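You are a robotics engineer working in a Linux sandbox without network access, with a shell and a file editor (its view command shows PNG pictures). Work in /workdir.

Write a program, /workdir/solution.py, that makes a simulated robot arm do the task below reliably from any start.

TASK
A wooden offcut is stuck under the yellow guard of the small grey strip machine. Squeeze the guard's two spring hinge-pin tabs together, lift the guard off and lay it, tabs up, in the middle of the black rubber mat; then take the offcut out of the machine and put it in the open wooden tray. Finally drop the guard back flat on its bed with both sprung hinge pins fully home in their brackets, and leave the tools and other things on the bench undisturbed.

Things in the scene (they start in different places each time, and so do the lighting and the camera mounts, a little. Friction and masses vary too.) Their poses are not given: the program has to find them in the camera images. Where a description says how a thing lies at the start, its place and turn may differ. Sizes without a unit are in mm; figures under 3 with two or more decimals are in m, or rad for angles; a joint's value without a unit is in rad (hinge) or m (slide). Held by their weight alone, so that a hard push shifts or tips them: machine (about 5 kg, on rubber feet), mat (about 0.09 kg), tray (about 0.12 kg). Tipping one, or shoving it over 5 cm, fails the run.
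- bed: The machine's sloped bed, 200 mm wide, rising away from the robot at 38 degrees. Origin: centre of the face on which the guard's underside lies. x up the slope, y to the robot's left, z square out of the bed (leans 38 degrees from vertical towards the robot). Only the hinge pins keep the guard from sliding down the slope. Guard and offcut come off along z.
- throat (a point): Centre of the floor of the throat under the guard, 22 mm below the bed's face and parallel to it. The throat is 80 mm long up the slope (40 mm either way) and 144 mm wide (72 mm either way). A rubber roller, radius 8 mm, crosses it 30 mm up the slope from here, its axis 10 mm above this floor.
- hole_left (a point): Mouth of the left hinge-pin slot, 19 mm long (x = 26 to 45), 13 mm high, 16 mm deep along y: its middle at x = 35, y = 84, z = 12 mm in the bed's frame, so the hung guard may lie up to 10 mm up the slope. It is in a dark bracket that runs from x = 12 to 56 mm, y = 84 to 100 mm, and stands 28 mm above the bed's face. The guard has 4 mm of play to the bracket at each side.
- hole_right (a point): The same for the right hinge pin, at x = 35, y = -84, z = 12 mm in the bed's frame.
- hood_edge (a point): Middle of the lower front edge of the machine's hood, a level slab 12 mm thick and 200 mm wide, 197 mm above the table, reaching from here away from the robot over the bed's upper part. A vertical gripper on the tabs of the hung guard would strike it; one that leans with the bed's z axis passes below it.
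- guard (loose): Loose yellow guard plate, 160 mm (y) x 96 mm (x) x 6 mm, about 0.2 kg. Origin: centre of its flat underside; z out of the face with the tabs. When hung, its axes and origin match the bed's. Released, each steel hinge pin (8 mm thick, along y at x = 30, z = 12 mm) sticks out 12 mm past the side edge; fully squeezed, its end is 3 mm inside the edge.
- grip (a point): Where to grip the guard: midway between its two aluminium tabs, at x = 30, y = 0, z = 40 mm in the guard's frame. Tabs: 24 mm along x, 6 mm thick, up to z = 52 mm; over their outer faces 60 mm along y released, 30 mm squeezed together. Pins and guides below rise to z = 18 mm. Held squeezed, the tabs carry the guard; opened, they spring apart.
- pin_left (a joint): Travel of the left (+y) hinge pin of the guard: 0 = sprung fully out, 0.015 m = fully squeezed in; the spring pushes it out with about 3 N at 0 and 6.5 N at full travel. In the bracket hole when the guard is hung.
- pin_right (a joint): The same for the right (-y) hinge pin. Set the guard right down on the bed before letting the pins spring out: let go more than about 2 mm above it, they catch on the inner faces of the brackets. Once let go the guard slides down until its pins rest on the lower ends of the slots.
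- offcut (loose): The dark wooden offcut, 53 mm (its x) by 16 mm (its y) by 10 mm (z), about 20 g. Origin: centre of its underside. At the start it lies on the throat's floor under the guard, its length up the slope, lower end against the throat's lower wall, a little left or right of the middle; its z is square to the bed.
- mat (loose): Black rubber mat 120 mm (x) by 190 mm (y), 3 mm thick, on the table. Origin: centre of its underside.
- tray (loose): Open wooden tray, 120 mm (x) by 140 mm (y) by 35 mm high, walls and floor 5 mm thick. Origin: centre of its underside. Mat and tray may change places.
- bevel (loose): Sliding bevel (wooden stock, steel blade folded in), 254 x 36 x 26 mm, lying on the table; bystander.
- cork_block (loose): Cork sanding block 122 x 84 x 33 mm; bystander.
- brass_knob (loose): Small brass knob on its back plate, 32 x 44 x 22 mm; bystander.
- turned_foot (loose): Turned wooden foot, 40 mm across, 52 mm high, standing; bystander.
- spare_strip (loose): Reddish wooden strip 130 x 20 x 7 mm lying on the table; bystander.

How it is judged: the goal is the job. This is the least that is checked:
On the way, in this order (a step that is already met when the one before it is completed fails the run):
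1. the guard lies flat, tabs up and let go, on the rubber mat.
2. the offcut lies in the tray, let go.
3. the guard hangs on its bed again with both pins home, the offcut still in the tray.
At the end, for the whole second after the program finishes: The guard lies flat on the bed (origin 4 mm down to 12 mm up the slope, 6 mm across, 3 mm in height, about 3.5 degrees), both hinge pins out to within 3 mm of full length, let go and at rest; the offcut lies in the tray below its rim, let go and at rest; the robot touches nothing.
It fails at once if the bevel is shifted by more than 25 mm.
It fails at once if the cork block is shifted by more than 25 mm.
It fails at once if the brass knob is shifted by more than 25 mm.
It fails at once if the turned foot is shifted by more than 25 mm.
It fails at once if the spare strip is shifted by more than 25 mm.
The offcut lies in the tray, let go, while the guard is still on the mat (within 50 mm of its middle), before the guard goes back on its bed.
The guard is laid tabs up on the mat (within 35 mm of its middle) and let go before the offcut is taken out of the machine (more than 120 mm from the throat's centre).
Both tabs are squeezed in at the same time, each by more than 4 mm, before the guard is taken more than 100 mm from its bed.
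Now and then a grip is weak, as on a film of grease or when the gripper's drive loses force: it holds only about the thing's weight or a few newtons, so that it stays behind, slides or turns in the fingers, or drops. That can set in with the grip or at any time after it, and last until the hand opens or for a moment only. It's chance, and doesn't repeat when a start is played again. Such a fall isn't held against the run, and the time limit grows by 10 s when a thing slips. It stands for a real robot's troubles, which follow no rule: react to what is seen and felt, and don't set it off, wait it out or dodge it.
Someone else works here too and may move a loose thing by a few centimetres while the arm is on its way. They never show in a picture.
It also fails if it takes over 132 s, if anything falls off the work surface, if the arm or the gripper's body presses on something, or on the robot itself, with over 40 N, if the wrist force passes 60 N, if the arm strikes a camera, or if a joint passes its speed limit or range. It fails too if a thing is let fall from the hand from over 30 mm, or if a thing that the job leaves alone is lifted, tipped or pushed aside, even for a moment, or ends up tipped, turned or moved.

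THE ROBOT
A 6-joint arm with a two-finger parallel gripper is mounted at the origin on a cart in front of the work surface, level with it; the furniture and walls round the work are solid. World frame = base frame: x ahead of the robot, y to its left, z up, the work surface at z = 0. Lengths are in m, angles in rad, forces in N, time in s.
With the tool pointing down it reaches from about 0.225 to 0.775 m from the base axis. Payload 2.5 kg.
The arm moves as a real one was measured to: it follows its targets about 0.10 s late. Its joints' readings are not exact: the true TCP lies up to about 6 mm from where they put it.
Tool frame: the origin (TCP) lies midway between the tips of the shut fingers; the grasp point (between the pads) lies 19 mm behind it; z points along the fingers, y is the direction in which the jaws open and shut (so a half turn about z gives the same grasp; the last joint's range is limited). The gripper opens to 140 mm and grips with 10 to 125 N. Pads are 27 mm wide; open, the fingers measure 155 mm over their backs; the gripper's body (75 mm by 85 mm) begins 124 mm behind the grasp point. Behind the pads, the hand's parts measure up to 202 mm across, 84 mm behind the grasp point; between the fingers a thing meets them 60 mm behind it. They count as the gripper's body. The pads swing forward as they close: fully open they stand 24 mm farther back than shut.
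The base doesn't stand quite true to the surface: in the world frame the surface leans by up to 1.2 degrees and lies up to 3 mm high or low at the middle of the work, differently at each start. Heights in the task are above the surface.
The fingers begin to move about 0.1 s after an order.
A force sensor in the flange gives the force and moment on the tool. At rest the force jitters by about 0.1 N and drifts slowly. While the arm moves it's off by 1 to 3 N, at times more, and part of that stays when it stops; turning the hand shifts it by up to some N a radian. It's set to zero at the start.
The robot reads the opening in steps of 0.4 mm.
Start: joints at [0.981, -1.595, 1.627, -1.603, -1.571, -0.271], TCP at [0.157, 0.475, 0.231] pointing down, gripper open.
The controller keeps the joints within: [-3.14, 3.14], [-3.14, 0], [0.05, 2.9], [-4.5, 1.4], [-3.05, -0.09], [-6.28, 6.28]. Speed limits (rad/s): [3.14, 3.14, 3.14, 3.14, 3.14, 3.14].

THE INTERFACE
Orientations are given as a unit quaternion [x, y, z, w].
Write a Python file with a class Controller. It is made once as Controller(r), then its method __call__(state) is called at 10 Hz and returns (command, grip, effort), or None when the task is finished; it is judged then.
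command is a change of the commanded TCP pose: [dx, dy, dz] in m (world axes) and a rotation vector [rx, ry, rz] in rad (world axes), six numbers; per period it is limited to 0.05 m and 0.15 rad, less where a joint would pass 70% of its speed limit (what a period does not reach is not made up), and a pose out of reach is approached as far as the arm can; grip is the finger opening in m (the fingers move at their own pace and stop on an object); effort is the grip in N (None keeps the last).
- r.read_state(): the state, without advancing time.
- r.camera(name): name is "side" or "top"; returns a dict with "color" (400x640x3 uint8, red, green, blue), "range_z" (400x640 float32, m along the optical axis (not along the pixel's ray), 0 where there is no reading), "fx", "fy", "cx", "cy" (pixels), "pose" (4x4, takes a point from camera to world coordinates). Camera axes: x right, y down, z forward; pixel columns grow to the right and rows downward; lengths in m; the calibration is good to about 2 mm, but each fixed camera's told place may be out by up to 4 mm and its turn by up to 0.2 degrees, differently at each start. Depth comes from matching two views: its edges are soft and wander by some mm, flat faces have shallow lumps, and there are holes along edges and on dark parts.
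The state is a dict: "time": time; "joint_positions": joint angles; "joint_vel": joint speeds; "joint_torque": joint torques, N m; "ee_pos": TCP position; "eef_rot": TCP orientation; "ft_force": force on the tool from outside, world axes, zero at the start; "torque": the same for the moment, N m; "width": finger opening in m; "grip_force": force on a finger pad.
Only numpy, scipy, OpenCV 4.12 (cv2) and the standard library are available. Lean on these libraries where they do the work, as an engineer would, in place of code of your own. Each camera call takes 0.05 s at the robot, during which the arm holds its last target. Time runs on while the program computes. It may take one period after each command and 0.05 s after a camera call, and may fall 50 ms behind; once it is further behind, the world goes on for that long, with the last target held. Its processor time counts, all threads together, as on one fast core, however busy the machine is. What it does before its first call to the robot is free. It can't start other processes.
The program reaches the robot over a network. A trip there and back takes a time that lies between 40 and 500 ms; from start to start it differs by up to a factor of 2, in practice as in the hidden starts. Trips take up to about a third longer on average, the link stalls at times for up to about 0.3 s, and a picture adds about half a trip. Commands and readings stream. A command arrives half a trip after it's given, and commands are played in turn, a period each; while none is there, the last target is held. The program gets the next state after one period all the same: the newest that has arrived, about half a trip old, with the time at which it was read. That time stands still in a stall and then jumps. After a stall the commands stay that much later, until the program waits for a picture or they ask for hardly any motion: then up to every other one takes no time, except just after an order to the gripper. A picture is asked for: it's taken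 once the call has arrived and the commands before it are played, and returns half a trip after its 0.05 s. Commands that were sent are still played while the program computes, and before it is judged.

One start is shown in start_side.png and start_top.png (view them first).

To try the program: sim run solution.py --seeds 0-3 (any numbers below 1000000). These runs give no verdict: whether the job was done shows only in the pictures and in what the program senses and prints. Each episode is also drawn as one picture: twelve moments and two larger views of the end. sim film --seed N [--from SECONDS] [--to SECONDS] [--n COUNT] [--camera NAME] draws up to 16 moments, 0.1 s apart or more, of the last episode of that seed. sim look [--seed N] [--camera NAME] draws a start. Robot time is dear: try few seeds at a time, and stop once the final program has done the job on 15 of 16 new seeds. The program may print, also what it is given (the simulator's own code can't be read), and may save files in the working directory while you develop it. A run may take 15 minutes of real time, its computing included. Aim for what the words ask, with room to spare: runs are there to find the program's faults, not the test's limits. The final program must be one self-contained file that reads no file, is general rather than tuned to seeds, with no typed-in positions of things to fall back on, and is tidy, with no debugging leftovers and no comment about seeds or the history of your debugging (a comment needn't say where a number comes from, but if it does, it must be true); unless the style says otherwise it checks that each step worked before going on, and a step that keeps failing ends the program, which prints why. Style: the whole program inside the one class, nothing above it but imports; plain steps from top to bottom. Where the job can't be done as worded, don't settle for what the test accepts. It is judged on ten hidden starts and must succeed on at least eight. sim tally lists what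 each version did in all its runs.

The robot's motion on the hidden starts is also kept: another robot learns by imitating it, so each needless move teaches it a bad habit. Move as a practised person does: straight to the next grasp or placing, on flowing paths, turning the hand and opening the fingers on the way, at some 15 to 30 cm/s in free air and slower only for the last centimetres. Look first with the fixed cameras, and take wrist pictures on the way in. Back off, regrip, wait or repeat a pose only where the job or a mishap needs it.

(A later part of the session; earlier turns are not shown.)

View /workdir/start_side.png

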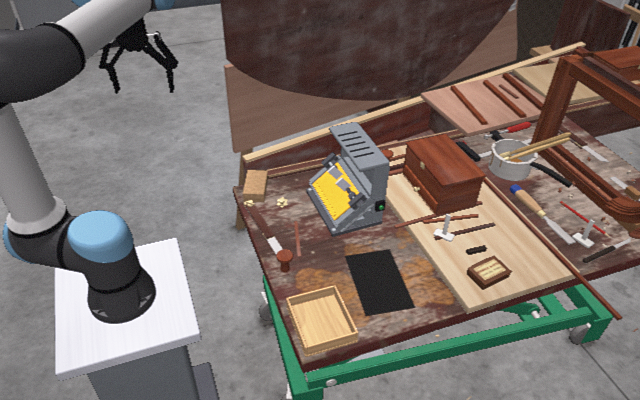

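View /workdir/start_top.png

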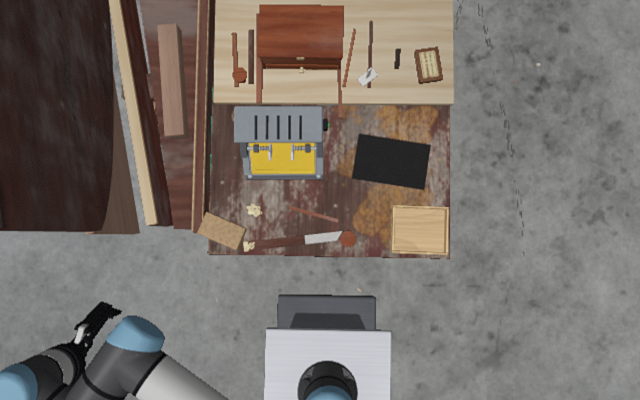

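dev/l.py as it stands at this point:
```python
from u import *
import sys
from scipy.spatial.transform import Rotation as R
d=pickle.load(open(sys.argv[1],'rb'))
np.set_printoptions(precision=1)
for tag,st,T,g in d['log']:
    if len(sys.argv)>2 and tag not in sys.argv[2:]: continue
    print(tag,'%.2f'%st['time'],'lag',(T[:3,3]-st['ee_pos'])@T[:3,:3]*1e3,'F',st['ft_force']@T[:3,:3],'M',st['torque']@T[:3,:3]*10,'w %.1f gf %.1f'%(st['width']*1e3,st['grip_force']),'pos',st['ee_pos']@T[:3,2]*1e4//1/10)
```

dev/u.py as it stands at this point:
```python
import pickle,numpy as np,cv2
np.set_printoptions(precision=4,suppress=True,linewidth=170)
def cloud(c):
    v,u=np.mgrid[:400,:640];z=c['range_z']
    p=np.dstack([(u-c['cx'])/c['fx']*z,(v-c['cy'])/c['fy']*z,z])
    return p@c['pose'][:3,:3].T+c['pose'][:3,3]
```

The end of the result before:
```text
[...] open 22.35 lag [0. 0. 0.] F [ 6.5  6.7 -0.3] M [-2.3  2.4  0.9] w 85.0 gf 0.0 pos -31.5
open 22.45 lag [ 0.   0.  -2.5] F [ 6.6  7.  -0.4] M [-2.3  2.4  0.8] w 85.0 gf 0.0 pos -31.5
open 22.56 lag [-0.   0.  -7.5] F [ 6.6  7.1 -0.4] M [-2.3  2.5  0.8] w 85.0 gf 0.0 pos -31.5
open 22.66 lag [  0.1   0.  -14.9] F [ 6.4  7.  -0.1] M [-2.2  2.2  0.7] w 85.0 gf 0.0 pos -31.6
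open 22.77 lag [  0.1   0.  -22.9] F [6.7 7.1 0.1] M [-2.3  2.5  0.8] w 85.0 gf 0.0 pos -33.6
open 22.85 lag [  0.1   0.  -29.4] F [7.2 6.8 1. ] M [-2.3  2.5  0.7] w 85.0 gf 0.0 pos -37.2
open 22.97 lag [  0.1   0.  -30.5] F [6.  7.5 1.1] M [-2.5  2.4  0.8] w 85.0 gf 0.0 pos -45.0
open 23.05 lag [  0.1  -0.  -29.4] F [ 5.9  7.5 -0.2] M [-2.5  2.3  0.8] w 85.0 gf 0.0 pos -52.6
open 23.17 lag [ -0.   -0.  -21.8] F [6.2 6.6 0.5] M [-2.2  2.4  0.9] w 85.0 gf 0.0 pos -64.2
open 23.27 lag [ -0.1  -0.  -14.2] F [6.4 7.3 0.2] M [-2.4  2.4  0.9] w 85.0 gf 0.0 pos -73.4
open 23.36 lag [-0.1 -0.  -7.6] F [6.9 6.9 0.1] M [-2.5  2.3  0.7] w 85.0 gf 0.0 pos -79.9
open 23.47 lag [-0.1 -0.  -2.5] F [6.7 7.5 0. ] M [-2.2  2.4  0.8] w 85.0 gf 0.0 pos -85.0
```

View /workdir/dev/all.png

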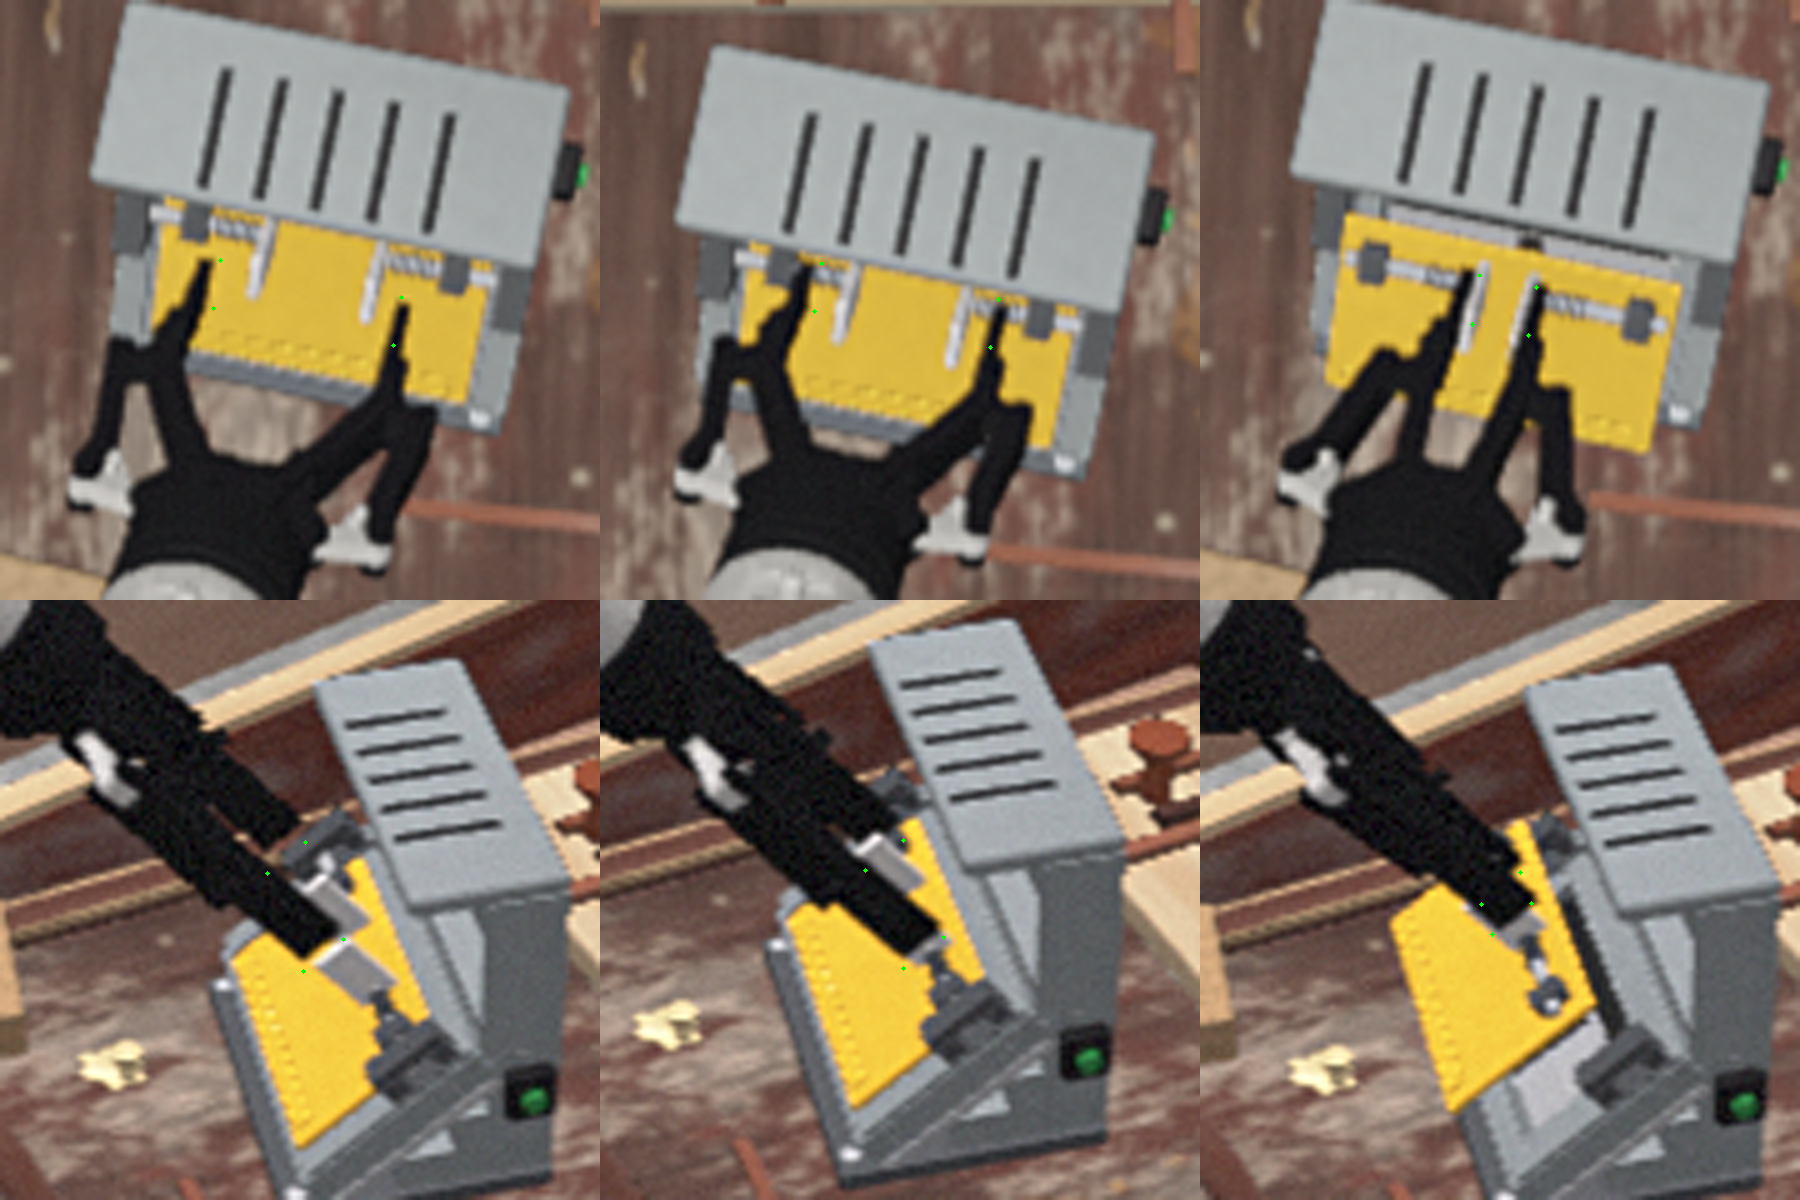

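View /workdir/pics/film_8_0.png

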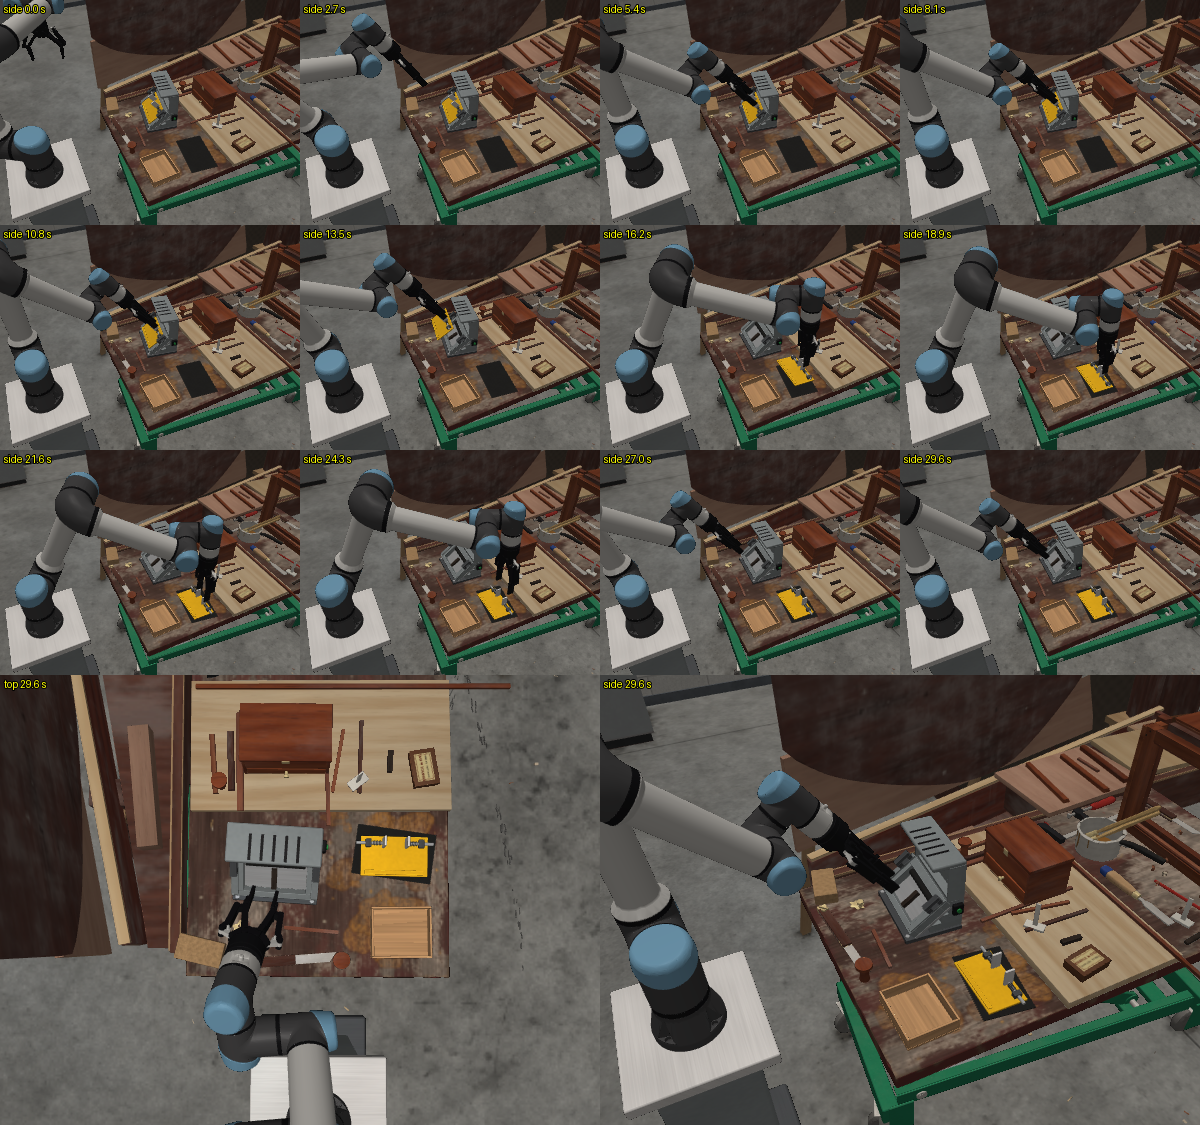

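```bash
cd /workdir; python3 dev/l.py data/exp_420087.pkl carry go2 | cut -c1-110; python3 dev/l.py data/exp_445745.pkl close firm press | cut -c1-110 | awk 'NR%2==0'
cat > dev/q.py <<'E'
from u import *
import sys
d=pickle.load(open(sys.argv[1],'rb'));cols=[]
for k in sys.argv[2:]:
    p=d['pics'][k][0]
    cols.append(np.vstack([p['top']['color'][60:300,170:490],p['side']['color'][110:350,200:520]]))
cv2.imwrite('dev/all2.png',cv2.resize(np.hstack(cols)[...,::-1],None,fx=2,fy=2,interpolation=cv2.INTER_CUBIC))
E
python3 dev/q.py data/exp_420087.pkl overmat released throat
```

View /workdir/dev/all2.png

View /workdir/pics/film_8_1.png

```text
carry 12.82 lag [ 0.4 -0.  -3.9] F [7.4 7.3 2.7] M [ -2.5 -13.6   1.1] w 26.5 gf 39.0 pos 195.5
carry 12.89 lag [  0.4  -0.  -11.4] F [7.5 7.3 2.5] M [ -2.3 -13.7   1.1] w 26.5 gf 39.0 pos 195.5
carry 13.02 lag [  0.6  -0.1 -21.8] F [7.8 7.6 3.4] M [ -2.4 -13.6   1. ] w 26.5 gf 39.0 pos 194.6
carry 13.12 lag [  0.8   0.6 -32.8] F [7.4 7.1 3. ] M [ -2.4 -13.7   1.1] w 26.5 gf 39.0 pos 190.7
carry 13.21 lag [  3.3   6.  -34.3] F [7.8 7.7 3.4] M [ -2.5 -13.6   1. ] w 26.5 gf 39.0 pos 178.5
carry 13.32 lag [  8.   16.4 -24. ] F [7.6 7.7 2.7] M [ -2.  -13.9   1.2] w 26.5 gf 39.0 pos 155.2
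carry 13.39 lag [15.4 31.5 -9.2] F [7.1 6.5 1.1] M [ -0.3 -14.8   1.2] w 26.5 gf 39.0 pos 127.6
carry 13.52 lag [24.  46.4 11.7] F [ 5.9  5.4 -0.1] M [  0.1 -14.7   1.2] w 26.5 gf 39.0 pos 93.0
carry 13.60 lag [31.6 59.1 22.7] F [5.6 6.  0.2] M [  0.2 -14.4   1.2] w 26.5 gf 39.0 pos 66.6
carry 13.72 lag [34.6 63.1 26.9] F [ 5.4  5.6 -0.2] M [  0.1 -13.4   1.2] w 26.5 gf 39.0 pos 45.5
carry 13.81 lag [36.7 66.5 27. ] F [ 6.   8.  -0.3] M [ -1.  -11.4   1.4] w 26.5 gf 39.0 pos 27.0
carry 13.91 lag [37.1 67.2 25. ] F [6.6 8.3 0.3] M [ -1.5 -10.1   1.5] w 26.5 gf 39.0 pos 9.0
carry 14.01 lag [38.2 68.9 22.5] F [-1.4 -0.5 -2. ] M [ 23.6 -33.4  -1.8] w 26.1 gf 47.7 pos -9.8
carry 14.11 lag [38.3 69.7 20.4] F [-1.1 -1.6 -2.2] M [ 25.6 -31.9  -5. ] w 26.1 gf 44.7 pos -30.5
carry 14.21 lag [38.  70.  18.4] F [3.4 3.2 0.1] M [ 10.2 -18.8  -1.5] w 26.1 gf 43.4 pos -52.6
carry 14.32 lag [37.6 68.4 15.6] F [-9.6  3.3 -3.1] M [ 13.4 -61.1  -5.7] w 26.1 gf 44.6 pos -75.2
carry 14.40 lag [40.2 72.7 13.7] F [-9.2  5.2 -0.5] M [ 11.6 -63.1  -9.1] w 26.1 gf 47.9 pos -99.7
carry 14.52 lag [36.4 67.7 12.3] F [-7.7  3.9 -1.2] M [  8.6 -55.4 -11. ] w 26.1 gf 49.7 pos -122.5
carry 14.60 lag [32.6 63.9 16.4] F [7.6 7.4 0.6] M [-3.7  1.4  0.9] w 26.1 gf 41.7 pos -140.7
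carry 14.72 lag [24.1 47.7 21.8] F [6.8 8.1 1.2] M [-2.3  0.4  1.1] w 26.1 gf 41.7 pos -149.6
carry 14.82 lag [16.  31.8 30.5] F [6.8 7.4 0.6] M [-3.6  2.1  1. ] w 26.1 gf 41.7 pos -150.8
carry 14.91 lag [ 9.  17.9 39.8] F [6.6 8.8 2. ] M [-4.2  3.2  0.9] w 26.1 gf 41.7 pos -145.1
carry 15.02 lag [ 3.2  6.3 41. ] F [7.1 8.9 2.2] M [-4.3  4.1  0.8] w 26.1 gf 41.7 pos -135.0
carry 15.10 lag [ 0.9  1.7 38.4] F [7.1 7.  0.9] M [-3.6  3.7  0.9] w 26.1 gf 41.7 pos -124.8
carry 15.22 lag [ 0.1  0.1 25.9] F [7.1 7.2 3. ] M [-2.5  3.1  0.7] w 26.1 gf 41.7 pos -108.5
carry 15.32 lag [ 0.2  0.1 13.9] F [6.4 7.2 3. ] M [-2.3  3.   0.9] w 26.1 gf 41.7 pos -96.4
carry 15.41 lag [0.2 0.1 6.1] F [6.8 7.6 2.2] M [-2.2  2.9  1. ] w 26.1 gf 41.7 pos -88.6
carry 15.51 lag [0.2 0.1 1.2] F [6.8 7.4 2.6] M [-2.3  3.2  0.7] w 26.1 gf 41.7 pos -83.7
go2 24.49 lag [-0.  0. -5.] F [7.  7.5 0.6] M [-2.5  2.5  0.8] w 85.0 gf 0.0 pos -87.5
go2 24.60 lag [ -0.   0. -15.] F [6.9 7.5 0.6] M [-2.5  2.4  0.8] w 85.0 gf 0.0 pos -87.5
go2 24.70 lag [  0.1   0.1 -29.5] F [6.5 7.3 1.6] M [-2.5  2.1  0.8] w 85.0 gf 0.0 pos -88.0
go2 24.78 lag [ -2.7  -5.2 -41.8] F [6.2 6.9 1.5] M [-2.4  2.4  0.8] w 73.0 gf 0.0 pos -83.7
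go2 24.89 lag [ -8.4 -15.6 -43.6] F [6.8 6.7 2.1] M [-2.4  2.3  0.9] w 46.9 gf 0.0 pos -77.9
go2 24.99 lag [-17.7 -30.7 -37.4] F [7.3 8.7 1.5] M [-3.5  3.8  0.7] w 45.0 gf 0.0 pos -68.6
go2 25.09 lag [-29.  -47.2 -26.6] F [8.3 7.7 1.3] M [-3.9  3.6  0.5] w 45.0 gf 0.0 pos -53.0
go2 25.20 lag [-37.3 -57.3 -18.5] F [ 8.5  8.6 -0.1] M [-3.6  3.   0.5] w 45.0 gf 0.0 pos -36.0
go2 25.30 lag [-42.4 -62.6 -16.1] F [8.3 8.7 0.3] M [-3.5  2.6  0.4] w 45.0 gf 0.0 pos -14.5
go2 25.40 lag [-43.5 -63.2 -17.4] F [7.2 7.  0.8] M [-2.7  0.8  0.6] w 45.0 gf 0.0 pos 9.2
go2 25.50 lag [-43.5 -62.6 -19.4] F [8.3 7.3 1.8] M [-2.3 -0.1  0.6] w 45.0 gf 0.0 pos 32.4
go2 25.60 lag [-43.4 -61.9 -21.6] F [8.4 8.4 2.2] M [-2.4 -0.9  0.6] w 45.0 gf 0.0 pos 54.1
go2 25.69 lag [-44.3 -62.8 -24.5] F [6.6 7.5 0.3] M [-2.4 -1.6  0.5] w 45.0 gf 0.0 pos 75.1
go2 25.80 lag [-42.8 -60.5 -26. ] F [7.2 7.7 1.6] M [-2.6 -2.7  0.7] w 45.0 gf 0.0 pos 93.2
go2 25.90 lag [-42.8 -60.9 -28.2] F [7.1 5.2 2.4] M [ 0.6 -5.1  1.1] w 45.0 gf 0.0 pos 110.2
go2 26.00 lag [-41.8 -59.1 -30.4] F [8.  7.5 0.9] M [-2.3 -4.   0.7] w 45.0 gf 0.0 pos 125.8
go2 26.08 lag [-43.2 -61.5 -34.3] F [ 8.7  8.2 -0.1] M [-2.7 -4.8  0.7] w 45.0 gf 0.0 pos 141.3
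go2 26.19 lag [-40.7 -58.3 -34.1] F [7.3 8.  1.7] M [-2.7 -5.7  0.6] w 45.0 gf 0.0 pos 151.4
go2 26.27 lag [-38.2 -55.3 -29.5] F [8.2 7.4 0.6] M [-2.7 -6.2  0.5] w 45.0 gf 0.0 pos 157.3
go2 26.40 lag [-27.9 -40.5 -12.9] F [9.9 8.4 1.5] M [-2.6 -7.4  0.7] w 45.0 gf 0.0 pos 152.4
go2 26.49 lag [-19.7 -28.4   5.9] F [ 9.1  6.3 -0.7] M [-1.6 -8.8  0.9] w 45.0 gf 0.0 pos 147.1
go2 26.60 lag [ -9.8 -13.9  26.1] F [ 8.2  6.7 -1.4] M [-1.7 -9.2  1. ] w 45.0 gf 0.0 pos 141.9
go2 26.69 lag [-4.2 -5.7 39.6] F [ 8.   6.2 -1.2] M [-1.3 -9.8  1. ] w 45.0 gf 0.0 pos 143.4
go2 26.80 lag [-0.9 -0.7 45.6] F [ 8.1  7.2 -1.6] M [-1.7 -9.6  0.9] w 45.0 gf 0.0 pos 152.3
go2 26.89 lag [-0.2  0.1 46.2] F [ 8.3  6.3 -0.3] M [-2.1 -8.9  0.9] w 45.0 gf 0.0 pos 164.7
go2 26.92 lag [-0.2  0.2 51.7] F [ 8.5  6.8 -0.2] M [-2.3 -9.   1.1] w 45.0 gf 0.0 pos 168.4
go2 26.92 lag [-0.2  0.2 57.2] F [ 8.5  6.8 -0.2] M [-2.3 -9.   1.1] w 45.0 gf 0.0 pos 168.4
go2 27.19 lag [ 0.2 -0.1 20.3] F [8.8 7.5 0.6] M [-2.5 -8.8  0.9] w 45.0 gf 0.0 pos 207.1
go2 27.29 lag [ 0.2 -0.1 16.2] F [ 8.8  7.2 -0.6] M [-2.5 -8.8  1.1] w 45.0 gf 0.0 pos 211.1
go2 27.38 lag [-0.2  0.1 11.1] F [9.  7.1 0.2] M [-2.3 -8.5  1.1] w 45.0 gf 0.0 pos 216.2
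close 6.82 lag [-0. -0.  0.] F [-8.2 -0.5 -3. ] M [  0.1 -11.4   0.5] w 85.0 gf 0.0 pos 268.3
close 7.03 lag [-0.  0.  0.] F [-8.  -0.5 -2.7] M [ -0.1 -11.3   0.5] w 75.2 gf 0.0 pos 268.3
close 7.22 lag [-0.6 -0.   0.4] F [-10.3   1.6 -25.3] M [ -5.7 -21.9  -1.4] w 29.1 gf 16.2 pos 268.0
close 7.43 lag [-0.6 -0.1  0.5] F [-10.6   0.9 -18.4] M [ -4.1 -20.4  -1.3] w 29.1 gf 15.5 pos 267.9
close 7.61 lag [-0.6 -0.1  0.5] F [-10.9   0.9 -18.4] M [ -4.  -20.4  -1.5] w 29.1 gf 15.5 pos 267.9
close 7.83 lag [-0.6 -0.1  0.5] F [-10.9   1.1 -18.3] M [ -4.  -20.5  -1.4] w 29.1 gf 15.5 pos 267.9
close 8.02 lag [-0.7 -0.1  0.5] F [-10.8   1.  -18.5] M [ -4.1 -20.5  -1.5] w 29.1 gf 15.5 pos 267.9
close 8.23 lag [-0.6 -0.1  0.5] F [-10.8   0.9 -18.2] M [ -4.2 -20.4  -1.3] w 29.1 gf 15.5 pos 267.9
close 8.43 lag [-0.6 -0.1  0.5] F [-10.8   0.8 -18.3] M [ -4.  -20.6  -1.4] w 29.1 gf 15.5 pos 267.9
close 8.62 lag [-0.6 -0.1  0.5] F [-10.7   1.3 -18.3] M [ -4.1 -20.5  -1.4] w 29.1 gf 15.5 pos 267.9
firm 9.72 lag [-0.6 -0.1  0.5] F [-10.7   1.1 -18.4] M [ -4.1 -20.4  -1.3] w 29.1 gf 15.5 pos 267.9
firm 9.93 lag [-1.  -0.   0.7] F [-12.    1.3 -26.5] M [ -4.6 -24.9  -2.2] w 26.8 gf 39.2 pos 267.6
firm 10.11 lag [-1.  -0.1  0.7] F [-12.    1.3 -26.7] M [ -4.5 -24.9  -2.2] w 26.8 gf 39.2 pos 267.6
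press 10.32 lag [-1.  -0.1  1.1] F [-11.9   1.4 -26.4] M [ -4.4 -24.9  -2.2] w 26.8 gf 39.2 pos 267.6
press 10.52 lag [-1.  -0.   1.5] F [-12.9   1.6 -30.7] M [ -5.  -28.9  -2.1] w 26.8 gf 39.7 pos 267.7
press 10.71 lag [-1.1 -0.1  1.7] F [-15.7   1.8 -40.4] M [ -6.2 -39.2  -2.1] w 26.8 gf 40.8 pos 267.9
press 10.89 lag [-1.3 -0.   1.6] F [-18.3   2.  -49.1] M [ -7.6 -48.5  -2. ] w 26.8 gf 41.8 pos 268.0
press 11.12 lag [-1.4 -0.   1.4] F [-20.6   2.5 -56.6] M [ -9.3 -56.5  -2. ] w 26.8 gf 42.7 pos 268.2
```

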